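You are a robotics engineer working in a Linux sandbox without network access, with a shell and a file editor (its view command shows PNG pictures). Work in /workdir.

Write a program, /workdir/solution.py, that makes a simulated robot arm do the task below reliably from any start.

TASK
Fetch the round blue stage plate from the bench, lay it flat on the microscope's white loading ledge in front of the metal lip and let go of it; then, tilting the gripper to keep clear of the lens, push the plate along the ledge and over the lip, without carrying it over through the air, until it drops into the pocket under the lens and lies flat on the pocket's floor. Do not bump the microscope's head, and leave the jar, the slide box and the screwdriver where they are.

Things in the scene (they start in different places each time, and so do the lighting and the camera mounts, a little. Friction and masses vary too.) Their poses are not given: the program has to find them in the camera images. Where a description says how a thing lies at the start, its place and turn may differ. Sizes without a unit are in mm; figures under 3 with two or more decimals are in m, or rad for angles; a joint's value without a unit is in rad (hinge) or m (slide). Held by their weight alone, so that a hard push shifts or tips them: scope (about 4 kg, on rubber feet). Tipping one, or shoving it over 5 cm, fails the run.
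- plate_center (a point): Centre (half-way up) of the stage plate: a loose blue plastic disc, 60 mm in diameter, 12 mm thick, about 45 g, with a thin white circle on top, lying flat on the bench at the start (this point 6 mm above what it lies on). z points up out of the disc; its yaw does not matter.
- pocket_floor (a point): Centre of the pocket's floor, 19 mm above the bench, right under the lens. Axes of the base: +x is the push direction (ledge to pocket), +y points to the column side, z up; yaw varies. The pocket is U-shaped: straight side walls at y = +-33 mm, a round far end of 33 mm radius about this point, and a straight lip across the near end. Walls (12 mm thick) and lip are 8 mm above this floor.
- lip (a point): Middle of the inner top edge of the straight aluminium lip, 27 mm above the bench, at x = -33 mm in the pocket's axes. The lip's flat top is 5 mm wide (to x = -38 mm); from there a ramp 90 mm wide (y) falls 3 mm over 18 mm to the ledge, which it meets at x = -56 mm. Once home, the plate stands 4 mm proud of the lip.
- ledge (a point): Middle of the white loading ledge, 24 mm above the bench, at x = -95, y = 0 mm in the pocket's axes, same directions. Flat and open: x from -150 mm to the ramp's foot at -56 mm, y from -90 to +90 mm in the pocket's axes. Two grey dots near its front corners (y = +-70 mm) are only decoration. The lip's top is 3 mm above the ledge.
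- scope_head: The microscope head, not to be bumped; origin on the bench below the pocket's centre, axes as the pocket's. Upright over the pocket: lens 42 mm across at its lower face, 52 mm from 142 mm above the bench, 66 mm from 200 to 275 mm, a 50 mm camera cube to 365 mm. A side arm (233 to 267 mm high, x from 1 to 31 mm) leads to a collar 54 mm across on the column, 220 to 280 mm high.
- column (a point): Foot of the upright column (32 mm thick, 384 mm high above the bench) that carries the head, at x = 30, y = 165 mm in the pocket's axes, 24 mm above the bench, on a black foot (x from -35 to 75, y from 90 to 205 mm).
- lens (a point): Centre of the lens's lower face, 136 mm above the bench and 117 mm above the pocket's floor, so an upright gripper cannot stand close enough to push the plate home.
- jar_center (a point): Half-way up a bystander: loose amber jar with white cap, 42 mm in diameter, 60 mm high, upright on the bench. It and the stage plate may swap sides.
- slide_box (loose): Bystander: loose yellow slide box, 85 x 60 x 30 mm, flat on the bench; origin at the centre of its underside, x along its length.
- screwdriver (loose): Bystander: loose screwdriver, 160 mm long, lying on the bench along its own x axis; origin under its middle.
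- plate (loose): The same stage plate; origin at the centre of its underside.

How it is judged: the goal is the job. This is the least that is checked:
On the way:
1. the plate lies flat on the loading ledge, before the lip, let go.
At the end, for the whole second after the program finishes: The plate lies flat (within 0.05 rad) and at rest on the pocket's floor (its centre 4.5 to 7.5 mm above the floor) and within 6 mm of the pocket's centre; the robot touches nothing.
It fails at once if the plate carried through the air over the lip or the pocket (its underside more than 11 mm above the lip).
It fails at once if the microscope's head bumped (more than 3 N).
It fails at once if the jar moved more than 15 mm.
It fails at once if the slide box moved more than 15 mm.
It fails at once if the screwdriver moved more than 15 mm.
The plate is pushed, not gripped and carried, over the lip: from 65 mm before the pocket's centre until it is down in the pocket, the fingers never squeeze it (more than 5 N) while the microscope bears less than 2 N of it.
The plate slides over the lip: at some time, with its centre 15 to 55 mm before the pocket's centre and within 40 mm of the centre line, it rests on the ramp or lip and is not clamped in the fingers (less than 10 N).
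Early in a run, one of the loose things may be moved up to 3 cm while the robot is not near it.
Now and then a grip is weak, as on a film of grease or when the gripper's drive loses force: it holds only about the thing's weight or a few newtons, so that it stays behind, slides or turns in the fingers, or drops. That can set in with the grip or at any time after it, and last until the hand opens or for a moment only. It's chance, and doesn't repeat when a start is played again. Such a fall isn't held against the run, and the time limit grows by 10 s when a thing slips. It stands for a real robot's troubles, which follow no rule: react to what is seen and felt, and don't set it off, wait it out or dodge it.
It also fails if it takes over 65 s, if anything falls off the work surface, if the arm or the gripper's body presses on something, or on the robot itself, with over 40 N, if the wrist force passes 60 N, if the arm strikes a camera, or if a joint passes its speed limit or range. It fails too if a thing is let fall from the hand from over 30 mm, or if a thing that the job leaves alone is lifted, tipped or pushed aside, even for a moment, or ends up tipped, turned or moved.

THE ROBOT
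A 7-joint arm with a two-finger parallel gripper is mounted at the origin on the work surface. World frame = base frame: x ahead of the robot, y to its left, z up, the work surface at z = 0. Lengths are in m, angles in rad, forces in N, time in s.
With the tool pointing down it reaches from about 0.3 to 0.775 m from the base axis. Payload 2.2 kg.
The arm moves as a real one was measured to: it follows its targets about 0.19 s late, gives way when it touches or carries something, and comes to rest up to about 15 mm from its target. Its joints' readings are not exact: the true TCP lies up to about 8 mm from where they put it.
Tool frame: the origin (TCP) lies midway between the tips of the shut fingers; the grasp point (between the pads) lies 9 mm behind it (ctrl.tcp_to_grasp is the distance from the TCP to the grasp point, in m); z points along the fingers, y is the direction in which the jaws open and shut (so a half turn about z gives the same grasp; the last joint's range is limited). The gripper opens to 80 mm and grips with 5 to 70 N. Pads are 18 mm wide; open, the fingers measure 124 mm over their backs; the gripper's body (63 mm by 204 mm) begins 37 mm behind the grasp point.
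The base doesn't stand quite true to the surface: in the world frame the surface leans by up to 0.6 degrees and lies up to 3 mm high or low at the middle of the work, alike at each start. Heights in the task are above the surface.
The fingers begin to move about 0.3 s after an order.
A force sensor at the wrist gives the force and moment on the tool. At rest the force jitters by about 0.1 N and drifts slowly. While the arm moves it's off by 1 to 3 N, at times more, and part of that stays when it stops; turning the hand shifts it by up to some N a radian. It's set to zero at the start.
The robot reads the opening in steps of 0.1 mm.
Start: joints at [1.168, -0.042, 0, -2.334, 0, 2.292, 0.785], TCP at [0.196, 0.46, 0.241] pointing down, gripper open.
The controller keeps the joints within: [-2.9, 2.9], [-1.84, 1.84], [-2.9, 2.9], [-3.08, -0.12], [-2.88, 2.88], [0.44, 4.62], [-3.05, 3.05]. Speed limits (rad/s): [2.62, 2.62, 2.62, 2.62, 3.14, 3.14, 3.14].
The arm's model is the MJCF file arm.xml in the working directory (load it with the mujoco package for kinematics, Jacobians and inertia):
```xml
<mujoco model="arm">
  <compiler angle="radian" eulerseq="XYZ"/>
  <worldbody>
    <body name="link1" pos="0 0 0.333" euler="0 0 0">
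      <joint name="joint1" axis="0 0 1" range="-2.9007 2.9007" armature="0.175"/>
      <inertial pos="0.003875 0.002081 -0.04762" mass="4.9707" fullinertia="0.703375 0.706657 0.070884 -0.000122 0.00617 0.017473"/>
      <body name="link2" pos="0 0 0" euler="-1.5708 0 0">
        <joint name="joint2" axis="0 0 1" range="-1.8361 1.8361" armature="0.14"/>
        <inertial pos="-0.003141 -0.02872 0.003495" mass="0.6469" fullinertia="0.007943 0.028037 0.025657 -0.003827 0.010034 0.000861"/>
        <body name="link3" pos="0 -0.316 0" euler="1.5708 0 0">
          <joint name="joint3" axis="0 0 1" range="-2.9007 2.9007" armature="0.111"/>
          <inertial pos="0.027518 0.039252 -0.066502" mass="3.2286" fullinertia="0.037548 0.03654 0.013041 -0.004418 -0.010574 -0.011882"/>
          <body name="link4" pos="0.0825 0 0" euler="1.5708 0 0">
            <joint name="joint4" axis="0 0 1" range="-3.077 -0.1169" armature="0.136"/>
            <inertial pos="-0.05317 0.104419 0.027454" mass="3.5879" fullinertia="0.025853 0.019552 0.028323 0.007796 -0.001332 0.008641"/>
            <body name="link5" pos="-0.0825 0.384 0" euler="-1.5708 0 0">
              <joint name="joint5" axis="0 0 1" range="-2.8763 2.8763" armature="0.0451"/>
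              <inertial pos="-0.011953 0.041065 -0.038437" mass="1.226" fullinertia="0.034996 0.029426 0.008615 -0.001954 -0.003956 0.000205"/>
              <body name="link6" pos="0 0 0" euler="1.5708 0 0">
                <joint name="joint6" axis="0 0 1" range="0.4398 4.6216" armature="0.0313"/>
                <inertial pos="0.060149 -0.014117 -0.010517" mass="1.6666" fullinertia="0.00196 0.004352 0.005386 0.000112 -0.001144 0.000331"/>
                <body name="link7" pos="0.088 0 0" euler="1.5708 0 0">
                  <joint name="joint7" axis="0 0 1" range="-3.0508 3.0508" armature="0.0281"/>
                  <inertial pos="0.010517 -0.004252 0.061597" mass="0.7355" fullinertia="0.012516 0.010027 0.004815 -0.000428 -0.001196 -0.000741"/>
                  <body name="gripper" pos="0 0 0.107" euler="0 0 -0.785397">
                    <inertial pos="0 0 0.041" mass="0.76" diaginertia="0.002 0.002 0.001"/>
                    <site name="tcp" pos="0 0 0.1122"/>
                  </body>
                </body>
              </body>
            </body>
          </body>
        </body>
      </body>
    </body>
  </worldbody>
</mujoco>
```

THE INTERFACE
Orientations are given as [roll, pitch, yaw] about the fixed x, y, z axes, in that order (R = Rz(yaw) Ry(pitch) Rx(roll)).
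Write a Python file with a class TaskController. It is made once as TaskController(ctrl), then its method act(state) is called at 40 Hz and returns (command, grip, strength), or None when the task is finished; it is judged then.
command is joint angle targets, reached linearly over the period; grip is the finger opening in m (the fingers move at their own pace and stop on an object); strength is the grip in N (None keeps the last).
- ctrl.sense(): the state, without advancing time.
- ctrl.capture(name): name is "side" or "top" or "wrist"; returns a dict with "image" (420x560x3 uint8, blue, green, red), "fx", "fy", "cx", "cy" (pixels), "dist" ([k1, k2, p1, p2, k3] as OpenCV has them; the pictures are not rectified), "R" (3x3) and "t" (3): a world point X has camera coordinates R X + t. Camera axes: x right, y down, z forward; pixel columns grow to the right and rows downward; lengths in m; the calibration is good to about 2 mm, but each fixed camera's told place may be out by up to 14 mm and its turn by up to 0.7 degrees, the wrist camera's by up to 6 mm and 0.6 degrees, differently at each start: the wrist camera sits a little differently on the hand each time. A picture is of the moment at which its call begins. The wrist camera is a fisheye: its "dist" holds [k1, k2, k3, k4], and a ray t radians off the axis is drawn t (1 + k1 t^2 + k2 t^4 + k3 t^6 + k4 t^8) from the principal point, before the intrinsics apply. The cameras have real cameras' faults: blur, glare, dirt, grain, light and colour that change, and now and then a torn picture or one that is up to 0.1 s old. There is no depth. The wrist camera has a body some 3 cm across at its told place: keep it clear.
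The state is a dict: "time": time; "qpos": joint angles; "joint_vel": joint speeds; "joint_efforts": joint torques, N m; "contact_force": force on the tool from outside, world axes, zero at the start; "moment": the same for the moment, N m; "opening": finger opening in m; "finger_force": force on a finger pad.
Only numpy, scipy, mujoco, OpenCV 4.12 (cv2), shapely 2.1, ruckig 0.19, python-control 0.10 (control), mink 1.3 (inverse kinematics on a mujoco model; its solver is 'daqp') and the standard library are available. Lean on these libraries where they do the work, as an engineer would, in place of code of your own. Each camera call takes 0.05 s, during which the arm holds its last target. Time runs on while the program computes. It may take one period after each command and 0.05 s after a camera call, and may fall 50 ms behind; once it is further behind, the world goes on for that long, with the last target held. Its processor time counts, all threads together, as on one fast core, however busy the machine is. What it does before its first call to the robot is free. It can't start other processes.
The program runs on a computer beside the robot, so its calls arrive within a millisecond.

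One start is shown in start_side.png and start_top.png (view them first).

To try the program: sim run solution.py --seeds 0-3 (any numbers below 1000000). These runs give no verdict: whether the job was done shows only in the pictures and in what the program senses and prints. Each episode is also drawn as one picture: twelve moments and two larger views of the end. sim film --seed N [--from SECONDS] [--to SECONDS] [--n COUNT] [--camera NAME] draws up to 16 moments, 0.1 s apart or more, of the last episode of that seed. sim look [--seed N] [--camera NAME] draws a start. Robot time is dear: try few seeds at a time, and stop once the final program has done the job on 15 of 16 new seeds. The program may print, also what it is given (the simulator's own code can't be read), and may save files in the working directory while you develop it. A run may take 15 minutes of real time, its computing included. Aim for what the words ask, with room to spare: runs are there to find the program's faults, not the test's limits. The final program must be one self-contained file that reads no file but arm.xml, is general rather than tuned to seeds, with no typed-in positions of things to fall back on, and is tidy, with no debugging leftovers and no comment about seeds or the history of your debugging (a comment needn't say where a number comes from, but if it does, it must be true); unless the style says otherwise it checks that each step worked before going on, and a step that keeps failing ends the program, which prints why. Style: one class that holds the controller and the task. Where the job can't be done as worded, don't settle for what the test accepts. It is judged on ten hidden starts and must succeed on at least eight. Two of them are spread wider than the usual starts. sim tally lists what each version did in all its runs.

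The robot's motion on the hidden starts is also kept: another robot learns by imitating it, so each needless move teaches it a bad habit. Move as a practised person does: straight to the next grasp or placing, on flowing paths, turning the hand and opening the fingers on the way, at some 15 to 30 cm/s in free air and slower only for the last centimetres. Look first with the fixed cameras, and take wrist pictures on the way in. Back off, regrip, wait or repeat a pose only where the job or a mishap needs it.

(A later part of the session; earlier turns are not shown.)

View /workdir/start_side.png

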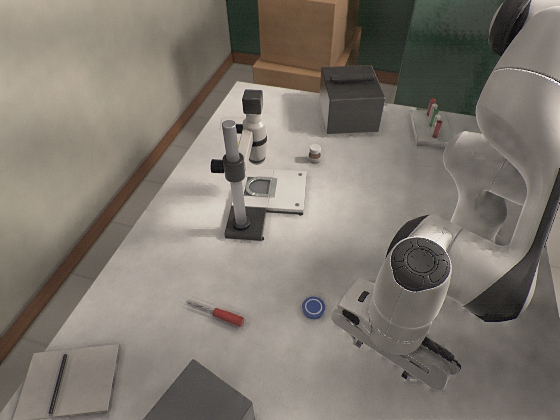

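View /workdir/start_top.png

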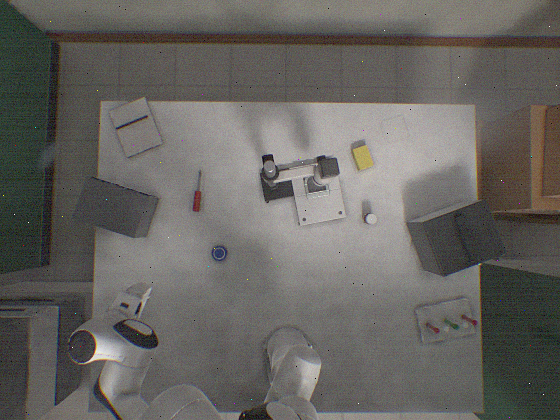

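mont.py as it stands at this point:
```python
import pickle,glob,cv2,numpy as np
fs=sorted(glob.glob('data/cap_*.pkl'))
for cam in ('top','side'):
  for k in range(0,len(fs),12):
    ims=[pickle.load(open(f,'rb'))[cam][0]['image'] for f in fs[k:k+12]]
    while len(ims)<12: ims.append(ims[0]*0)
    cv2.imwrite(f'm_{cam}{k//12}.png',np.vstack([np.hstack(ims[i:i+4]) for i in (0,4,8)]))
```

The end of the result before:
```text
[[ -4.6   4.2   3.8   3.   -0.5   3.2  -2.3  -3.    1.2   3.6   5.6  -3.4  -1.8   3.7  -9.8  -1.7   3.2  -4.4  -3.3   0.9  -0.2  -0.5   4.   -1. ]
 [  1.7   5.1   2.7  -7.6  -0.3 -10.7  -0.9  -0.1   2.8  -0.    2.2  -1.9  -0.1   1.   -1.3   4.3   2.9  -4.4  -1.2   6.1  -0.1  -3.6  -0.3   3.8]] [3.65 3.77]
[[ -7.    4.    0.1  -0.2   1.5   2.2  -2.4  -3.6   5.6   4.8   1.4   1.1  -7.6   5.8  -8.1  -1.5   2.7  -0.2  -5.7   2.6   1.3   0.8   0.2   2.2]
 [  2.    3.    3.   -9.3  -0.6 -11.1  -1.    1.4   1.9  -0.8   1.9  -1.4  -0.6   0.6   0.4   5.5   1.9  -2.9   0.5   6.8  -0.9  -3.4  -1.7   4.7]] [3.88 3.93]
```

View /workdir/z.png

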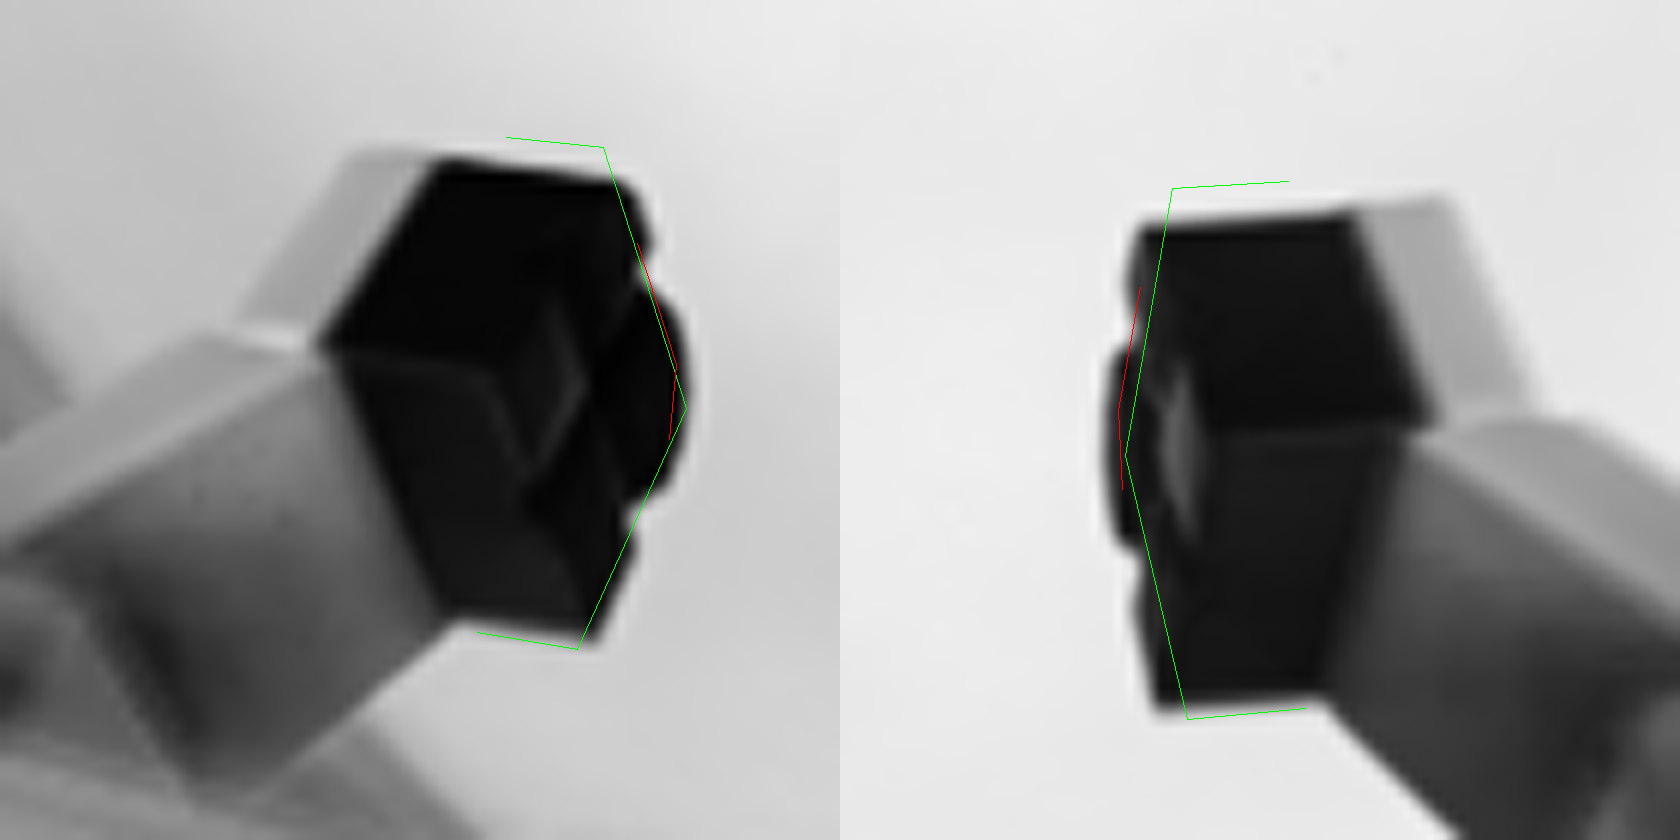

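```bash
cd /workdir; cat > solution.py <<'E'
"""Lay the blue stage plate on the microscope's ledge and push it over the lip into the pocket.

The fixed cameras give rough places; the wrist camera, calibrated on the fingertips, refines them
while the hand moves. The hand works with its camera trailing, on the side away from the lens.

A hand pose is [x, y, z, heading, tilt, swivel]: the TCP, the direction that faces away from the
wrist camera, how far the fingers point forward of straight down, and the preferred angle of joint 5.
A frame is [x, y, z, yaw]. The scope's frame lies on the bench below the pocket's centre.
"""
from collections import deque
from types import SimpleNamespace

import cv2
import mink
import mujoco
import numpy as np
from scipy.interpolate import BPoly
from scipy.optimize import least_squares
from scipy.spatial.transform import Rotation

PERIOD = 0.025
TRIES = 5

# The plate and the scope (m, in the scope's frame).
PLATE_RADIUS, PLATE_HEIGHT, RING_RADIUS = 0.030, 0.012, 0.020
FLOOR_Z, LEDGE_Z, LIP_Z = 0.019, 0.024, 0.027
RAMP_X = -0.056
DOT_RADIUS = 0.007
DOTS = np.array([[-0.130, 0.070, LEDGE_Z], [-0.130, -0.070, LEDGE_Z]])
SCOPE_BOXES = np.array([  # lower and upper corner
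    [[-0.150, -0.090, 0.0], [0.075, 0.090, LEDGE_Z]],  # base
    [[-0.035, 0.090, 0.0], [0.075, 0.205, LEDGE_Z]],  # foot
    [[0.001, 0.0, 0.233], [0.031, 0.165, 0.267]]])  # side arm
SCOPE_POSTS = np.array([  # x, y, radius, bottom, top
    [0.0, 0.0, 0.026, 0.136, 0.200],  # lens
    [0.0, 0.0, 0.035, 0.200, 0.365],  # head
    [0.030, 0.165, 0.016, 0.0, 0.384],  # column
    [0.030, 0.165, 0.027, 0.220, 0.280]])  # collar

# The hand (m, in the tool frame).
OPEN, PUSH_OPENING, GRIP_FORCE = 0.080, 0.028, 20.0
PAD_HALF_WIDTH = 0.0085
PAD_OUTLINE = np.array([  # a pad's dark outline in the wrist picture, y from its gripping face
    [0.0075, 0.0070, -0.0017], [0.0075, 0.0005, -0.0017], [-0.0080, 0.0005, -0.0012],
    [-0.0085, 0.0005, -0.0177], [-0.0085, 0.0060, -0.0177]])
FINGER_BALLS = np.array([[0.0, y, z, 0.012] for y in (-0.050, 0.050) for z in (-0.012, -0.034)])
BODY_BALLS = np.array([[0.0, y, -0.078, 0.033] for y in (-0.072, -0.036, 0.0, 0.036, 0.072)] + [
    [0.083, 0.014, -0.091, 0.022], [0.050, 0.0, -0.150, 0.040], [0.0, 0.0, -0.150, 0.046],
    [0.0, 0.0, -0.210, 0.053], [0.0, 0.0, -0.270, 0.053]])

# The job (m, rad, m/s).
GRASP_DEPTH = 0.009  # of the fingertips below the plate's top
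PLACE_X = -0.105
PUSH_GAP = 0.0045  # under the fingertips, above the ledge
PUSH_STANDOFF = 0.043  # of the TCP behind the plate's centre
PUSH_END_X = -0.029
START_TILT, FULL_TILT, FULL_TILT_X = 0.17, 0.53, -0.060
CRUISE, CREEP, PUSH_SPEED, ACCELERATION = 0.28, 0.04, 0.05, 0.6
TURN_LENGTH = 0.17  # path length that counts as much as a turn of one radian

# The arm's own servo, approximately as fitted to logged joint torques.
JOINT_STIFFNESS = np.array([36.0, 38.0, 55.0, 24.0, 37.0, 25.0, 14.0])
JOINT_DAMPING = np.array([4.5, 8.0, 8.0, 5.0, 4.5, 2.1, 1.8])
TOOL_STIFFNESS, TOOL_DAMPING = np.repeat([320.0, 8.0], 3), np.repeat([25.0, 1.2], 3)
JOINT_FRICTION = np.array([0.65, 1.0, 0.75, 0.65, 0.5, 0.75, 0.3])
SERVO_DELAY = 0.085


class TaskController:
    def __init__(self, ctrl):
        cv2.setNumThreads(1)
        self.ctrl = ctrl
        self.model = mujoco.MjModel.from_xml_path("arm.xml")
        self.data = mujoco.MjData(self.model)
        self.arm = mink.Configuration(self.model)
        self.reach = mink.FrameTask("tcp", "site", position_cost=100.0, orientation_cost=30.0)
        self.posture = mink.PostureTask(self.model, [0.02, 0.02, 0.08, 0.02, 0.3, 0.02, 0.02])
        self.limits = [mink.ConfigurationLimit(self.model, gain=0.5, min_distance_from_limits=0.06)]
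        self.mount = np.zeros(6)  # the wrist camera's shift and turn from its told pose
        self.plate = None  # estimate of the middle of the plate's top
        self.scope = None  # estimate of the scope's frame, and of its roll
        self.held = None  # the plate's top and normal in the tool frame, while it is carried
        self.grip = OPEN
        self.state = None
        self.script = self.run()

    def act(self, state):
        if self.state is None:
            self.start_servo(state)
        self.state = state
        try:
            next(self.script)
        except StopIteration:
            return None
        except RuntimeError as reason:
            print(f"Giving up: {reason}")
            return None
        return self.servo(), self.grip, GRIP_FORCE

    # ---------------------------------------------------------------- the task

    def run(self):
        self.survey()
        for _ in range(TRIES):
            if not self.plate_in_lane():
                if not ((yield from self.pick()) and (yield from self.place())):
                    yield from self.find_plate_again()
                    continue
            if self.plate_in_lane():
                yield from self.push()
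                if self.plate_home():
                    self.say("The plate lies in the pocket.")
                    return
                self.say("The plate is not down in the pocket.")
        raise RuntimeError(f"the plate is not in the pocket after {TRIES} tries")

    def pick(self):
        """Reach for the plate and grip it. True if it is between the fingers."""
        heading = self.grasp_heading()
        start = self.to_frame(self.plate_frame(), self.goal)
        end = np.array([0.0, 0.0, -GRASP_DEPTH, heading, 0.0, 0.0])
        height = np.clip(0.5 * np.hypot(*start[:2]), 0.05, 0.15)
        path = self.clear_path(self.plate_frame(), start, end, max(height - start[2], 0.0), height)
        self.grip = OPEN
        touched = yield from self.move(path, self.plate_frame, self.watch_plate, creep=0.02,
                                       stop=self.touch_guard(end, self.plate_frame, 4.0))
        miss = self.to_frame(self.plate_frame(), self.measured_pose())[:3] - end[:3]
        if not self.seen_lately(self.plate, 1.5) or np.hypot(*miss[:2]) > 0.007 or miss[2] > 0.005:
            self.say("The fingers did not get round the plate.")
            return False
        if touched:
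            self.goal[2] += 0.001
        self.grip = 0.0
        yield from self.wait(1.5, lambda: self.holding() and self.state["finger_force"] > 0.5 * GRIP_FORCE)
        if not self.holding():
            self.say("The fingers closed on nothing.")
            return False
        point, rotation = self.tool_pose(self.state["qpos"])
        self.held = SimpleNamespace(top=(self.plate.x - point) @ rotation * [1, 0, 1],
                                    normal=self.plate.normal @ rotation)
        return True

    def place(self):
        """Carry the plate to the ledge, set it down and draw back. True if it is seen lying there."""
        frame = self.scope_frame()
        start = self.to_frame(frame, self.goal)
        spot = self.from_frame(frame, [PLACE_X, 0.0, 0.0])
        swivel = np.clip(1.5 * (np.arctan2(spot[1], spot[0]) - frame[3]), -1.0, 1.0)
        end = np.array([PLACE_X, 0.0, LEDGE_Z - 0.003, 0.0, 0.0, swivel])
        path = self.clear_path(self.carry_frame(), self.to_frame(self.carry_frame(), self.goal), end,
                               max(0.075 - start[2], 0.03), 0.045)
        touch = self.touch_guard(end, self.carry_frame, 2.5)
        touched = yield from self.move(path, self.carry_frame, self.watch_load, creep=0.015,
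                                       stop=lambda: touch() or not self.holding())
        if not touched:
            lower = self.to_frame(self.carry_frame(), self.goal)
            touched = yield from self.move(self.curve([lower, lower - [0, 0, 0.008, 0, 0, 0]]), self.carry_frame,
                                           speed=0.5 * CREEP, stop=lambda: touch() or not self.holding())
        if not self.holding():
            self.say("The plate slipped from the fingers.")
            return False
        if not touched:
            raise RuntimeError("the ledge is not where it was seen")
        point, rotation = self.tool_pose(self.state["qpos"])
        self.plate = self.new_plate(point + rotation @ self.held.top, 0.005)
        self.held = None
        self.grip = OPEN
        yield from self.wait(1.0, lambda: self.state["opening"] > 2 * PLATE_RADIUS + 0.006)
        yield from self.step_behind_plate()
        return self.seen_lately(self.plate, 1.5)

    def step_behind_plate(self):
        """Slide the open fingers back past the plate, narrowing them as they come clear."""
        def narrow():
            behind = self.plate_in_scope()[0] - self.to_frame(self.scope_frame(), self.pose)[0]
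            if behind > 0.022 and self.plate_in_lane():
                self.grip = PUSH_OPENING

        start = self.to_frame(self.scope_frame(), self.goal)
        end = self.push_pose(self.plate_in_scope()[0] - PUSH_STANDOFF, self.plate_in_scope()[1], START_TILT)
        yield from self.move(self.curve([start, end]), self.scope_frame, self.watch_both, speed=0.12, stop=narrow)

    def push(self):
        """Push the plate home with both fingertips, leaning the hand back as it nears the lens."""
        x, y, _ = self.plate_in_scope()
        first = self.push_pose(x - PUSH_STANDOFF, y, self.push_tilt(x - PUSH_STANDOFF))
        start = self.to_frame(self.scope_frame(), self.goal)
        self.grip = PUSH_OPENING
        if np.linalg.norm(start[:3] - first[:3]) > 0.012:
            path = self.clear_path(self.scope_frame(), start, first, max(0.06 - start[2], 0.0), 0.03)
            yield from self.move(path, self.scope_frame, self.watch_both, creep=0.01)
            start = self.to_frame(self.scope_frame(), self.goal)
        yield from self.wait(1.0, lambda: self.state["opening"] < PUSH_OPENING + 0.012)

        xs = np.linspace(start[0], PUSH_END_X, 100)
        ys = np.interp(xs, [start[0], start[0] + 0.008, max(start[0] + 0.02, -0.075)], [start[1], y, 0.0])
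        path = np.array([self.push_pose(x, y, self.push_tilt(x)) for x, y in zip(xs, ys)])
        path += np.outer(np.interp(xs, [start[0], start[0] + 0.01], [1.0, 0.0]), start - path[0])
        rest = self.force.copy()
        if (yield from self.move(path, self.scope_frame, self.watch_scope, speed=PUSH_SPEED,
                                 stop=lambda: np.linalg.norm(self.force - rest) > 8.0)):
            self.say("The push met resistance.")

        start = self.to_frame(self.scope_frame(), self.goal)
        end = self.push_pose(-0.115, 0.0, 0.6 * FULL_TILT) + [0, 0, 0.05, 0, 0, 0]
        self.plate = self.new_plate(self.from_frame(self.scope_frame(), [0, 0, FLOOR_Z + PLATE_HEIGHT]), 0.02)
        yield from self.move(self.curve([start, start + [-0.04, 0, 0.015, 0, 0, 0], end]), self.scope_frame, speed=0.2)
        for _ in range(3):
            self.look(self.watch_both)
            yield
        if not self.seen_lately(self.plate, 1.0):
            yield from self.find_plate_again()

    def find_plate_again(self):
        """Open the hand, rise until the plate is in sight and see where it lies."""
        self.held = None
        self.grip = OPEN
        for height in (0.10, 0.20):
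            end = self.to_frame(self.scope_frame(), self.goal)
            start = end.copy()
            end[2], end[4] = max(height, end[2]), 0.0
            if abs(end[1] - 0.08) < 0.25:
                end[0] = min(end[0], -0.14)
            yield from self.move(self.curve([start, end]), self.scope_frame)
            for name in ("wrist", "top", "side"):
                place = self.spot_plate(self.capture(name))
                if place is not None:
                    self.plate = self.new_plate(place, 0.02)
                    for _ in range(3):
                        self.look(self.watch_both)
                        yield
                    if name != "wrist" or self.seen_lately(self.plate, 1.0):
                        return
        raise RuntimeError("the plate is nowhere to be seen")

    def push_pose(self, x, y, tilt):
        return np.array([x, y, LEDGE_Z + PUSH_GAP + PAD_HALF_WIDTH * np.sin(tilt), 0.0, tilt, self.goal[5]])

    @staticmethod
    def push_tilt(x):
        return np.interp(x, [PLACE_X - PUSH_STANDOFF, FULL_TILT_X], [START_TILT, FULL_TILT])

    def holding(self):
        return abs(self.state["opening"] - 2 * PLATE_RADIUS) < 0.005

    def plate_in_scope(self):
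        return self.to_frame(self.scope_frame(), self.plate.x)

    def plate_in_lane(self):
        """Whether the plate lies on the scope where a push can take it home."""
        x, y, z = self.plate_in_scope()
        return -0.135 < x < 0.02 and abs(y) < 0.02 and z > FLOOR_Z + 0.005 and self.plate.normal[2] > 0.93

    def plate_home(self):
        x, y, z = self.plate_in_scope()
        return (self.seen_lately(self.plate, 1.0) and np.hypot(x, y) < 0.008
                and z < FLOOR_Z + PLATE_HEIGHT + 0.003 and self.plate.normal[2] > np.cos(0.08))

    def seen_lately(self, estimate, age):
        return self.state["time"] - estimate.seen < age

    def say(self, text):
        print(f"{self.state['time']:5.1f} s  {text}")

    # ---------------------------------------------------------------- planning

    def plate_frame(self):
        return np.append(self.plate.x, 0.0)

    def scope_frame(self):
        return self.scope.x[:4].copy()

    def carry_frame(self):
        """The scope's frame, shifted so that poses in it stand for the carried plate's lowest point."""
        frame = self.scope_frame()
        sag = PLATE_RADIUS * np.hypot(*self.held.normal[:2])
        offset = [self.held.top[0], 0.0, self.held.top[2] + PLATE_HEIGHT + sag]
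        frame[:3] = self.from_frame(frame, offset)
        return frame

    @staticmethod
    def from_frame(frame, local):
        """Points or poses given in a frame, in world coordinates."""
        out = np.array(local, float)
        c, s = np.cos(frame[3]), np.sin(frame[3])
        out[..., :2] = out[..., :2] @ [[c, s], [-s, c]]
        out[..., :4] += frame[:min(4, out.shape[-1])]
        return out

    @staticmethod
    def to_frame(frame, world):
        out = np.array(world, float)
        c, s = np.cos(frame[3]), np.sin(frame[3])
        out[..., :4] -= frame[:min(4, out.shape[-1])]
        out[..., :2] = out[..., :2] @ [[c, -s], [s, c]]
        return out

    @staticmethod
    def hand_rotation(pose):
        angles = np.stack([pose[..., 3], np.pi - pose[..., 4]], -1)
        return Rotation.from_euler("ZY", angles).as_matrix()

    @staticmethod
    def curve(controls):
        return BPoly(np.array(controls)[:, None], [0.0, 1.0])(np.linspace(0.0, 1.0, 100))

    def ball_centres(self, poses, balls):
        return poses[:, None, :3] + np.einsum("nij,bj->nbi", self.hand_rotation(poses), balls[:, :3])

    def scope_clearance(self, poses, balls):
        """The gap between some of the hand's balls and the scope, for each pose."""
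        points = self.to_frame(self.scope_frame(), self.ball_centres(poses, balls))[:, :, None]
        outside = np.maximum(SCOPE_BOXES[:, 0] - points, points - SCOPE_BOXES[:, 1]).clip(0.0)
        aside = np.linalg.norm(points[..., :2] - SCOPE_POSTS[:, :2], axis=-1) - SCOPE_POSTS[:, 2]
        beyond = np.maximum(SCOPE_POSTS[:, 3] - points[..., 2], points[..., 2] - SCOPE_POSTS[:, 4])
        gaps = np.minimum(np.linalg.norm(outside, axis=-1).min(-1), np.hypot(aside.clip(0.0), beyond.clip(0.0)).min(-1))
        return (gaps - balls[:, 3]).min(-1)

    def clear_path(self, frame, start, end, rise, descent):
        """An arch from start to end, bowed away from the scope only as far as clearance needs."""
        up = np.eye(6)[2]
        away = np.zeros(6)
        away[:2] = -np.cos(self.scope.x[3] - frame[3]), -np.sin(self.scope.x[3] - frame[3])
        leave, arrive = start + rise * up, end + descent * up
        best, best_margin = None, -np.inf
        for bow in np.arange(0.0, 0.41, 0.04):
            middle = (leave + arrive) / 2 + bow * away
            path = self.curve([start, leave, middle, arrive, end + 0.6 * descent * up, end])
            poses = self.from_frame(frame, path[::3])
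            gaps = self.scope_clearance(poses, BODY_BALLS)
            to_ends = np.minimum(np.linalg.norm(poses[:, :2] - poses[0, :2], axis=1),
                                 np.linalg.norm(poses[:, :2] - poses[-1, :2], axis=1))
            wanted = np.minimum(0.06, min(gaps[0], gaps[-1]) - 0.003 + 0.2 * to_ends)
            radii = np.hypot(poses[:, 0], poses[:, 1])
            margin = min((gaps - wanted).min(), radii.min() - min(0.29, radii[0], radii[-1]))
            if margin >= 0.0:
                return path
            if margin > best_margin:
                best, best_margin = path, margin
        return best

    def grasp_heading(self):
        """The heading for the grasp that keeps the hand clear of things with the least turning."""
        bearing = np.arctan2(self.plate.x[1], self.plate.x[0])
        headings = bearing + np.arange(-3.2, 0.51, 0.05)  # within the last joint's range
        poses = np.zeros((len(headings), 6))
        poses[:, :3] = self.plate.x - [0.0, 0.0, GRASP_DEPTH]
        poses[:, 3] = headings
        cost = 0.5 * np.abs(headings - self.goal[3]) + 0.6 * np.abs(headings - self.scope.x[3])
        cost += 0.1 * (headings - self.scope.x[3] + 0.5) ** 2
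        cost += 20 * (1 - self.scope_clearance(poses, BODY_BALLS) / 0.045).clip(0.0) ** 2
        cost += 20 * (1 - self.scope_clearance(poses, FINGER_BALLS) / 0.02).clip(0.0) ** 2
        centres = self.ball_centres(poses, BODY_BALLS[:7])[:, :, None, :2]
        nearby = self.clutter[np.linalg.norm(self.clutter[:, :2] - self.plate.x[:2], axis=1) < 0.16]
        gaps = (np.linalg.norm(centres - nearby[:, :2], axis=-1) - BODY_BALLS[:7, 3:]).min(1)
        cost += 0.3 * (1 - gaps / 0.045).clip(0.0, 1.5) ** 2 @ nearby[:, 2]
        slope = np.abs(np.cos(headings) * self.plate.normal[1] - np.sin(headings) * self.plate.normal[0])
        cost += 60 * (slope - 0.1).clip(0.0)
        return headings[np.argmin(cost)]

    # ---------------------------------------------------------------- motion

    def move(self, path, frame, watch=None, speed=CRUISE, creep=0.0, stop=None):
        """Follow a path given in a frame that may be corrected on the way. True if stop() ended it."""
        steps = np.diff(path, axis=0)
        lengths = np.maximum(np.linalg.norm(steps[:, :3], axis=1),
                             TURN_LENGTH * speed / CRUISE * np.abs(steps[:, 3:]).max(1)) + 1e-9
        done = np.cumsum(lengths) - lengths / 2
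        left = lengths.sum() - done
        speeds = np.minimum.reduce([
            np.full_like(done, speed), np.sqrt(2 * ACCELERATION * done), np.sqrt(ACCELERATION * left),
            np.sqrt(CREEP ** 2 + ACCELERATION * (left - creep).clip(0.0)) if creep else np.full_like(done, speed)])
        times = self.state["time"] + np.append(0.0, np.cumsum(lengths / speeds))
        anchor, last = frame(), self.state["time"]
        while True:
            if watch and self.state["time"] >= self.next_look and not self.touch_expected(times):
                self.look(watch)
            now = self.state["time"]
            anchor += (frame() - anchor) * min(1.0, 6.0 * (now - last))
            last = now
            self.goal = self.from_frame(anchor, [np.interp(now + PERIOD, times, column) for column in path.T])
            self.looking = watch is not None
            yield
            self.looking = False
            if stop and stop():
                self.halt()
                return True
            if self.state["time"] > times[-1] + 0.2:
                return False

    def touch_expected(self, times):
        return self.state["time"] > times[-1] - 0.1

    def wait(self, limit, until):
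        end = self.state["time"] + limit
        while self.state["time"] < end and not until():
            yield

    def touch_guard(self, end, frame, threshold):
        """A test for upward force, armed in the last slow stretch above the pose end."""
        readings = deque(maxlen=16)

        def touched():
            readings.append(self.force[2])
            height = self.measured_pose()[2] - frame()[2] - end[2]
            limit = threshold if height < 0.015 else 9.0
            return self.force[2] - np.median(readings) > limit
        return touched

    def halt(self):
        """Stop where the hand is; in contact, also stop pressing."""
        if self.rate[:3] @ self.rate[:3] < (2 * CREEP) ** 2:
            self.goal[:3] = self.measured_pose()[:3]

    def tool_pose(self, q):
        self.data.qpos[:] = q
        mujoco.mj_kinematics(self.model, self.data)
        return self.data.site_xpos[0].copy(), self.data.site_xmat[0].reshape(3, 3).copy()

    def measured_pose(self):
        return np.append(self.tool_pose(self.state["qpos"])[0], self.pose[3:])

    def start_servo(self, state):
        q = np.array(state["qpos"])
        point, rotation = self.tool_pose(q)
        self.goal = np.append(point, [np.arctan2(-rotation[1, 0], -rotation[0, 0]), 0.0, 0.0])
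        self.pose, self.rate = self.goal.copy(), np.zeros(6)
        self.arm.update(q)
        self.history = deque([(state["time"], q)], maxlen=12)
        self.joint_rate, self.integral = np.zeros(7), np.zeros(7)
        self.force = np.zeros(3)
        self.next_look, self.looking, self.last_look_pose = 0.0, False, self.pose.copy()

    def servo(self):
        """Joint targets that make the soft, lagging arm follow the goal pose closely."""
        now, q = self.state["time"], self.state["qpos"]
        then, previous = self.history[-1]
        dt = np.clip(now - then, PERIOD, 4 * PERIOD)
        self.force += 0.5 * (self.state["contact_force"] - self.force)
        for _ in range(round(dt / 0.005)):
            self.rate += 0.005 * (22.0 ** 2 * (self.goal - self.pose) - 2 * 22.0 * self.rate)
            self.pose += 0.005 * self.rate
        wanted = self.solve_ik(self.pose)
        rate = (wanted - previous) / dt
        acceleration = (rate - self.joint_rate) / dt
        self.joint_rate = rate
        self.history.append((now, wanted))

        jacobian = self.arm.get_frame_jacobian("tcp", "site")
        stiffness = np.diag(JOINT_STIFFNESS) + jacobian.T * TOOL_STIFFNESS @ jacobian
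        damping = np.diag(JOINT_DAMPING) + jacobian.T * TOOL_DAMPING @ jacobian
        times, joints = zip(*self.history)
        error = np.array([np.interp(now - SERVO_DELAY, times, column) for column in np.transpose(joints)]) - q
        self.integral = np.clip(self.integral + 3.0 * dt * error, -0.025, 0.025)
        torque = (damping @ rate + 0.7 * self.inertia(wanted) @ acceleration
                  + JOINT_FRICTION * np.tanh((rate + 2.0 * error) / 0.015))
        command = wanted + np.linalg.solve(stiffness, torque) + 0.3 * error + self.integral
        if self.looking and now + PERIOD >= self.next_look:
            command += rate * PERIOD  # the target stands still while a picture is taken
        return np.clip(command, self.model.jnt_range[:, 0] + 0.02, self.model.jnt_range[:, 1] - 0.02)

    def inertia(self, q):
        self.data.qpos[:] = q
        mujoco.mj_forward(self.model, self.data)
        columns = np.zeros((7, 7))
        for column, unit in zip(columns, np.eye(7)):
            mujoco.mj_mulM(self.model, self.data, column, unit)
        return columns

    def solve_ik(self, pose):
        self.reach.set_target(mink.SE3.from_rotation_and_translation(
            mink.SO3.from_matrix(self.hand_rotation(pose)), pose[:3]))
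        for _ in range(2):
            posture = self.arm.q
            posture[2], posture[4] = 0.0, pose[5]
            self.posture.set_target(posture)
            step = mink.solve_ik(self.arm, [self.reach, self.posture], 1.0, "daqp", 1e-3, limits=self.limits)
            self.arm.integrate_inplace(step, 1.0)
        return self.arm.q

    # ---------------------------------------------------------------- cameras

    def capture(self, name):
        """A picture with its camera's pose; view.late is that pose a typical timing error earlier."""
        before = self.ctrl.sense()
        view = SimpleNamespace(**self.ctrl.capture(name))
        self.state = self.ctrl.sense()
        view.q = before["qpos"]
        view.late = view
        if name == "wrist":
            view = self.remounted(view, self.mount)
            point, rotation = self.tool_pose(view.q)
            earlier_point, earlier_rotation = self.tool_pose(view.q - 0.015 * before["joint_vel"])
            turn = rotation @ earlier_rotation.T
            view.late = SimpleNamespace(**vars(view))
            view.late.R, view.late.t = view.R @ turn, view.t + view.R @ (point - turn @ earlier_point)
        return view

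    @staticmethod
    def remounted(view, mount):
        turn = Rotation.from_rotvec(mount[3:]).as_matrix()
        return SimpleNamespace(**{**vars(view), "R": turn @ view.R, "t": turn @ view.t + mount[:3]})

    @staticmethod
    def project(view, points):
        x, y, z = np.moveaxis(points @ view.R.T + view.t, -1, 0)
        if len(view.dist) == 4:
            radius = np.hypot(x, y) + 1e-12
            angle = np.minimum(np.arctan2(radius, z), 1.7)
            scale = angle * np.polyval([*view.dist[::-1], 1.0], angle ** 2) / radius
            u, v = x * scale, y * scale
        else:
            k1, k2, p1, p2, k3 = view.dist
            x, y = x / z, y / z
            square = x * x + y * y
            scale = np.polyval([k3, k2, k1, 1.0], square)
            u = x * scale + 2 * p1 * x * y + p2 * (square + 2 * x * x)
            v = y * scale + 2 * p2 * x * y + p1 * (square + 2 * y * y)
        return np.stack([view.fx * u + view.cx, view.fy * v + view.cy], -1)

    def rectify(self, view, centre, half_size, step):
        """The picture as it falls on the level plane through centre, and each pixel's world point."""
        xs, ys = (np.arange(-half, half + step / 2, step) for half in np.broadcast_to(half_size, 2))
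        points = centre + np.stack(np.broadcast_arrays(xs[:, None], ys, 0.0), -1)
        pixels = self.project(view, points).astype(np.float32)
        return cv2.remap(view.image, pixels, None, cv2.INTER_LINEAR).astype(np.float32), points

    def rectify_bench(self, view, height, step):
        """The part of the bench in front of the arm."""
        return self.rectify(view, np.array([0.5, 0.0, height]), (0.32, 0.62), step)

    @staticmethod
    def correct(estimate, predict, measured, noise, view):
        """Iterated Kalman update with predict(x, view). False if the measurement is implausible."""
        x = estimate.x
        for _ in range(3):
            expected = predict(x, view)
            slope = np.transpose([(predict(x + 1e-5 * unit, view) - expected) / 1e-5 for unit in np.eye(len(x))])
            timing = predict(x, view.late) - expected
            spread = slope @ estimate.cov @ slope.T + noise + np.outer(timing, timing)
            innovation = measured - expected + slope @ (x - estimate.x)
            gain = estimate.cov @ np.linalg.solve(spread, slope).T
            x = estimate.x + gain @ innovation
        if innovation @ np.linalg.solve(spread, innovation) > 16.0:
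            estimate.cov = estimate.cov + 0.5 * np.outer(x - estimate.x, x - estimate.x) + estimate.cov
            return False
        estimate.x, estimate.cov = x, estimate.cov - gain @ slope @ estimate.cov
        return True

    # ---------------------------------------------------------------- first look

    def survey(self):
        """Find the scope, the plate and the clutter, and calibrate the wrist camera."""
        for _ in range(TRIES):
            views = [self.capture("top"), self.capture("side")]
            scopes = [found for view in views if (found := self.spot_scope(view)) is not None]
            plates = [found for view in views if (found := self.spot_plate(view)) is not None]
            if scopes and plates and max(np.ptp(scopes, axis=0)[:2].max(), np.ptp(plates, axis=0).max()) < 0.06:
                break
        else:
            raise RuntimeError("the fixed cameras do not show the scope and the plate")
        self.scope = SimpleNamespace(x=np.append(np.mean(scopes, axis=0), 0.0), seen=-np.inf,
                                     cov=np.diag([0.015, 0.015, 0.006, 0.025, 0.008]) ** 2)
        self.plate = self.new_plate(np.mean(plates, axis=0), 0.02)
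        self.clutter = self.spot_clutter(views[0], plates[0], scopes[0])
        if not any(self.calibrate(self.capture("wrist")) for _ in range(TRIES)):
            raise RuntimeError("the wrist camera does not show the fingertips")

    @staticmethod
    def new_plate(top, doubt):
        return SimpleNamespace(x=top, cov=doubt ** 2 * np.eye(3), normal=np.array([0.0, 0.0, 1.0]), seen=-np.inf)

    def spot_scope(self, view):
        """The scope's frame: a pair of dots with a light ledge and a black foot in the right places."""
        step = 0.002
        image, points = self.rectify(view, np.array([0.55, 0.0, LEDGE_Z]), (0.3, 0.42), step)
        shade = np.log(image.mean(-1) + 8.0)
        dots, depths = self.find_dots(shade, points, step)
        ledge = np.array([[x, y, 0.0] for x in (-0.12, -0.10, -0.08) for y in (-0.05, 0.0, 0.05)])
        foot = np.array([[x, y, 0.0] for x in (-0.025, -0.015, -0.005) for y in (0.105, 0.12, 0.135)])

        def shade_at(frame, samples):
            cells = np.rint((self.from_frame(frame, samples) - points[0, 0])[:, :2] / step).astype(int)
            return np.median(shade[tuple(cells.clip(0, np.array(shade.shape) - 1).T)])

        best, best_score = None, 0.5
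        spans = np.linalg.norm(dots[:, None] - dots, axis=-1)
        for i, j in np.argwhere(np.abs(spans - (DOTS[0, 1] - DOTS[1, 1])) < 0.007):
            across = dots[i] - dots[j]
            frame = np.append((dots[i] + dots[j]) / 2, np.arctan2(-across[0], across[1]))
            frame[:3] = self.from_frame(frame, -DOTS.mean(0))
            score = min(shade_at(frame, ledge) - shade_at(frame, foot), 1.0) + 3 * min(depths[i], depths[j], 0.3)
            if score > best_score and shade_at(frame, ledge) - shade_at(frame, foot) > 0.25:
                best, best_score = frame, score
        return best

    @staticmethod
    def find_dots(shade, points, step):
        """Centres and depths of dark spots of a dot's size with lighter ground all round."""
        smooth = cv2.GaussianBlur(shade, (0, 0), 0.0025 / step)
        reach = round(1.7 * DOT_RADIUS / step)
        ring = cv2.circle(np.zeros((2 * reach + 1,) * 2, np.uint8), (reach, reach), reach, 1)
        depth = cv2.erode(smooth, ring) - smooth
        peaks = np.argwhere((depth > 0.04) & (depth == cv2.dilate(depth, np.ones_like(ring))))
        peaks = peaks[np.all((peaks >= reach) & (peaks < np.array(shade.shape) - reach), axis=1)]
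        disc = cv2.circle(np.zeros_like(ring), (reach, reach), reach, 1, -1)
        centres, depths = [], []
        for i, j in peaks[np.argsort(-depth[tuple(peaks.T)])][:30]:
            window = np.s_[i - reach:i + reach + 1, j - reach:j + reach + 1]
            weight = disc * (smooth[i, j] + 0.7 * depth[i, j] - smooth[window]).clip(0.0, 0.4 * depth[i, j])
            if 0.4 < np.count_nonzero(weight) * step ** 2 / (np.pi * DOT_RADIUS ** 2) < 2.2:
                centres.append(np.tensordot(weight, points[window], 2) / weight.sum())
                depths.append(depth[i, j])
        return np.reshape(centres, (-1, 3)), np.array(depths)

    @staticmethod
    def find_blue(image, view, step):
        """The filled outline of the bluest patch of the plate's size, or None."""
        def blueness(pixels):
            return np.log((pixels[..., 0] + 6.0) / ((pixels[..., 1] + pixels[..., 2]) / 2 + 6.0))

        cast = np.median(blueness(view.image[60:330:6, 120:440:6].astype(np.float32)))
        blue = blueness(cv2.GaussianBlur(image, (0, 0), 1.0)) - cast
        blue[image.max(-1) == 0] = 0.0
        broad = cv2.blur(blue, (round(0.04 / step),) * 2)
        _, peak, _, centre = cv2.minMaxLoc(broad)
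        if peak < 0.1:
            return None
        near = cv2.circle(np.zeros(blue.shape, np.uint8), centre, round(0.06 / step), 1, -1)
        mask = cv2.morphologyEx(near * (blue > 0.55 * peak), cv2.MORPH_OPEN, np.ones((3, 3)))
        mask = cv2.morphologyEx(mask, cv2.MORPH_CLOSE, np.ones((round(0.008 / step) | 1,) * 2))
        contours, _ = cv2.findContours(mask, cv2.RETR_EXTERNAL, cv2.CHAIN_APPROX_SIMPLE)
        hull = max((cv2.convexHull(contour) for contour in contours), key=cv2.contourArea, default=None)
        if hull is None or not 0.35 < cv2.contourArea(hull) * step ** 2 / (np.pi * PLATE_RADIUS ** 2) < 3.0:
            return None
        return cv2.fillConvexPoly(np.zeros_like(mask), hull, 1)

    def spot_plate(self, view):
        """The rough place of the plate's top, taking it to lie on the bench."""
        image, points = self.rectify_bench(view, PLATE_HEIGHT / 2, 0.003)
        outline = self.find_blue(image, view, 0.003)
        return None if outline is None else points[outline > 0].mean(0) + [0.0, 0.0, PLATE_HEIGHT / 2]

    def spot_clutter(self, view, plate, scope):
        """Rows [x, y, strength] of sharp edges that may belong to things tall enough to meet the hand."""
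        step = 0.004
        image, points = self.rectify_bench(view, 0.0, step)
        image = cv2.GaussianBlur(cv2.medianBlur(image, 3), (0, 0), 0.8)
        shade = np.log(image.mean(-1) + 8.0)
        edge = np.hypot(cv2.Sobel(shade, -1, 1, 0), cv2.Sobel(shade, -1, 0, 1)) / 8
        warmth = np.log((image[..., 2] + 8.0) / (image[..., 0] + 8.0))
        low = (warmth - np.median(warmth) > 0.4).astype(np.uint8)  # the screwdriver and the slide box
        known = cv2.dilate(low, np.ones((9, 9))) > 0
        known |= np.linalg.norm(points[..., :2] - plate[:2], axis=-1) < PLATE_RADIUS + 0.017
        local = self.to_frame(scope, points)
        for lower, upper in SCOPE_BOXES[:2, :, :2]:
            known |= np.all((local[..., :2] > lower - 0.025) & (local[..., :2] < upper + 0.025), axis=-1)
        keep = (edge > 0.04) & ~known
        return np.column_stack([points[keep, :2] + (self.plate.x - plate)[:2], (edge[keep] / 0.12).clip(0.0, 1.0) ** 2])

    def calibrate(self, view):
        """Correct the wrist camera's told pose by where it shows the two finger pads."""
        point, rotation = self.tool_pose(view.q)
        grey = cv2.GaussianBlur(view.image.mean(-1, dtype=np.float32), (0, 0), 0.8)
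        slopes = [cv2.Sobel(grey, -1, 1, 0), cv2.Sobel(grey, -1, 0, 1)]
        shifts = np.stack(np.meshgrid(*[np.arange(-18.0, 18.1, 0.5)] * 2), -1).reshape(-1, 1, 2)
        pads, measured = [], []
        for side in (-1.0, 1.0):
            corners = point + (PAD_OUTLINE + [0.0, self.state["opening"] / 2, 0.0]) * [1.0, side, 1.0] @ rotation.T
            pixels = self.project(view, corners)
            samples = np.linspace(pixels[:-1], pixels[1:], 10)[1:-1].reshape(-1, 2)
            along = np.tile(np.diff(pixels, axis=0), (8, 1))
            outward = side * along[:, ::-1] * [-1.0, 1.0] / np.linalg.norm(along, axis=1, keepdims=True)
            where = (samples + shifts).astype(np.float32)
            rise = sum(cv2.remap(slope, where, None, cv2.INTER_LINEAR) * outward[:, k] for k, slope in enumerate(slopes))
            score = np.sqrt(rise.clip(0.0)).mean(1)
            weight = (score - 0.95 * score.max()).clip(0.0)
            pads.append(corners.mean(0))
            measured.append(self.project(view, pads[-1]) + weight @ shifts[:, 0] / weight.sum())
        mount = SimpleNamespace(x=np.zeros(6), cov=np.diag(np.repeat([0.0025, 0.004], 3)) ** 2)
        view.late = view
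        found = self.correct(mount, lambda x, v: self.project(self.remounted(v, x), np.array(pads)).ravel(),
                             np.ravel(measured), 0.4 ** 2 * np.eye(4), view)
        self.mount = mount.x
        return found

    # ---------------------------------------------------------------- wrist pictures on the way

    def look(self, watch):
        """Take a wrist picture. The arm's reading errors change as it moves, so old sightings count less."""
        change = self.pose - self.last_look_pose
        travel = np.linalg.norm(change[:3]) + TURN_LENGTH * np.linalg.norm(change[3:])
        self.last_look_pose = self.pose.copy()
        self.plate.cov = self.plate.cov + travel * 0.006 ** 2 * np.eye(3)
        self.scope.cov = self.scope.cov + travel * np.diag([0.006, 0.006, 0.006, 0.006, 0.02]) ** 2
        watch(self.capture("wrist"))
        self.next_look = self.state["time"] + (0.25 if np.linalg.norm(self.rate[:3]) > 0.15 else 0.15)

    def watch_both(self, view):
        self.watch_scope(view)
        self.watch_plate(view)

    def watch_scope(self, view):
        def dots_in_world(x):
            return self.from_frame(x[:4], DOTS + np.outer(DOTS[:, 1], [0.0, 0.0, x[4]]))

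        expected = dots_in_world(self.scope.x)
        if np.linalg.norm(expected.mean(0) + view.R.T @ view.t) > 0.35:
            return
        found = []
        for dot in expected:
            image, points = self.rectify(view, dot, 0.055, 0.001)
            found.append(self.find_dots(np.log(image.mean(-1) + 8.0), points, 0.001)[0])
        pairs = [np.array([left, right]) for left in found[0] for right in found[1]]
        misfits = [np.linalg.norm(np.diff(pair - expected, axis=0)) + 0.2 * np.linalg.norm((pair - expected).mean(0))
                   for pair in pairs]
        if pairs and min(misfits) < 0.025:
            measured = self.project(view, pairs[np.argmin(misfits)]).ravel()
            if self.correct(self.scope, lambda x, v: self.project(v, dots_in_world(x)).ravel(),
                            measured, 0.5 ** 2 * np.eye(4), view):
                self.scope.seen = self.state["time"]

    def watch_plate(self, view):
        sight = self.measure_plate(view, self.plate.x)
        if sight is None:
            return
        measured = view.R @ sight.top + view.t
        distance = np.linalg.norm(measured)
        noise = (sight.aside * distance) ** 2 * np.eye(3) + (sight.along * distance) ** 2 * np.outer(measured, measured)
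        if self.correct(self.plate, lambda x, v: v.R @ x + v.t, measured, noise, view):
            self.plate.seen = self.state["time"]
            self.plate.normal = sight.normal

    def watch_load(self, view):
        """Follow the scope, and the plate in case it slides or turns in the fingers."""
        self.watch_scope(view)
        point, rotation = self.tool_pose(view.q)
        sight = self.measure_plate(view, point + rotation @ self.held.top)
        if sight is not None and sight.ringed and np.linalg.norm(sight.top - point) < 0.02:
            self.held.top += 0.6 * ((sight.top - point) @ rotation - self.held.top)
            self.held.normal += 0.6 * (sight.normal @ rotation - self.held.normal)

    def measure_plate(self, view, expected):
        """The plate's top and normal from its white circle, or roughly from its outline; None if unseen."""
        eye = -view.R.T @ view.t
        if np.linalg.norm(expected - eye) > 0.42:
            return None
        step = 0.001
        image, points = self.rectify(view, expected, 0.085, step)
        outline = self.find_blue(image, view, step)
        if outline is None:
            return None
        middle = points[outline > 0].mean(0)
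        rough = middle + (middle - eye) * [1, 1, 0] * (PLATE_HEIGHT / 2) / (eye[2] - middle[2])
        ridge = cv2.morphologyEx(cv2.GaussianBlur(image[..., 1:].mean(-1), (0, 0), 0.7), cv2.MORPH_TOPHAT, np.ones((9, 9)))
        ridge *= cv2.erode(outline, np.ones((7, 7)))
        bright = np.percentile(ridge[outline > 0], 96)
        chosen = ridge > 0.45 * bright
        if bright > 4.0 and chosen.sum() > 60:
            ring = self.fit_ring(eye, points[chosen], ridge[chosen].clip(0.0, bright) / bright, rough)
            if ring is not None:
                return SimpleNamespace(top=ring[0], normal=ring[1], ringed=True, aside=0.003, along=0.06)
        whole = outline.sum() * step ** 2 > np.pi * PLATE_RADIUS ** 2 and not (outline[[0, -1]].any() or outline[:, [0, -1]].any())
        if whole:
            return SimpleNamespace(top=rough, normal=np.array([0.0, 0.0, 1.0]), ringed=False, aside=0.02, along=2.0)
        return None

    @staticmethod
    def fit_ring(eye, points, weights, guess):
        """Centre and normal of the circle of the ring's size that the rays through points meet."""
        rays = points - eye

        def offsets(x):
            normal = np.array([x[3], x[4], 1.0])
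            return eye + rays * ((x[:3] - eye) @ normal / (rays @ normal))[:, None] - x[:3]

        def residuals(x):
            scale = np.linalg.norm(guess - eye) / np.linalg.norm(x[:3] - eye)
            return np.append(weights * scale * (np.linalg.norm(offsets(x), axis=1) - RING_RADIUS) / 0.001, 2.0 * x[3:])

        x = np.append(guess, [0.0, 0.0])
        for tolerance in (4.0, 1.0):
            x = least_squares(residuals, x, loss="cauchy", f_scale=tolerance, x_scale=[1, 1, 1, 30, 30],
                              max_nfev=8, ftol=1e-3).x
        spokes = offsets(x)
        close = np.abs(np.linalg.norm(spokes, axis=1) - RING_RADIUS) < 0.0025
        covered = np.histogram(np.arctan2(spokes[close, 1], spokes[close, 0]), 24, (-np.pi, np.pi))[0] > 1
        if close.mean() < 0.7 or covered.mean() < 0.7:
            return None
        normal = np.append(x[3:], 1.0)
        return x[:3], normal / np.linalg.norm(normal)
E
cat > off.py <<'E'
import pickle,glob,time,cv2,numpy as np
from solution import *
np.set_printoptions(precision=1,suppress=True,linewidth=170)
class Fake:
    def __init__(s,d):s.d=d
    def sense(s):return s.d['state']
    def capture(s,n):return s.d[n][0]
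fs=sorted(glob.glob('data/cap_*.pkl'))
def mk(f):
    d=pickle.load(open(f,'rb'));c=TaskController(Fake(d));c.start_servo(d['state']);c.state=d['state'];c.survey();return c,d
if __name__=='__main__':
  o=[]
  for f in fs:
    t=time.process_time();c,d=mk(f);t1=time.process_time();h=c.grasp_heading()
    start=c.to_frame(c.plate_frame(),c.goal);H=np.clip(.5*np.hypot(*start[:2]),.05,.15)
    path=c.from_frame(c.plate_frame(),c.clear_path(c.plate_frame(),start,np.array([0,0,-.009,h,0,0]),0,H));t2=time.process_time()
    v=c.capture('wrist');s=c.measure_plate(v,c.plate.x);t3=time.process_time()
    print('%.2f %.2f %.3f'%(t1-t,t2-t1,t3-t2),c.scope.x*1e3,c.plate.x*1e3,c.mount*1e3,round(h,2),round(c.scope_clearance(path,BODY_BALLS).min(),3),s and ((s.top-c.plate.x)*1e3,s.ringed))
    im,pts=c.rectify(c.capture('top'),np.array([.45,0,0]),(.35,.65),.002);im=(im*180/np.median(im)).clip(0,255).astype('u1')
    px=lambda p:(int((p[1]+.65)/.002),int((p[0]-.1)/.002))
    for p in c.clutter: cv2.circle(im,px(p),0,(0,int(255*(1-p[2])),255),-1)
    for p,b in zip(c.ball_centres(path[-1:],BODY_BALLS)[0],BODY_BALLS[:6]):cv2.circle(im,px(p),int(b[3]/.002),(0,200,0))
    cv2.polylines(im,[np.array([px(p) for p in path])],False,(255,0,0))
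    o.append(im[::-1,::-1])
  cv2.imwrite('z.png',np.vstack([np.hstack(o[i:i+4]) for i in range(0,24,4)]))
E
python off.py
```

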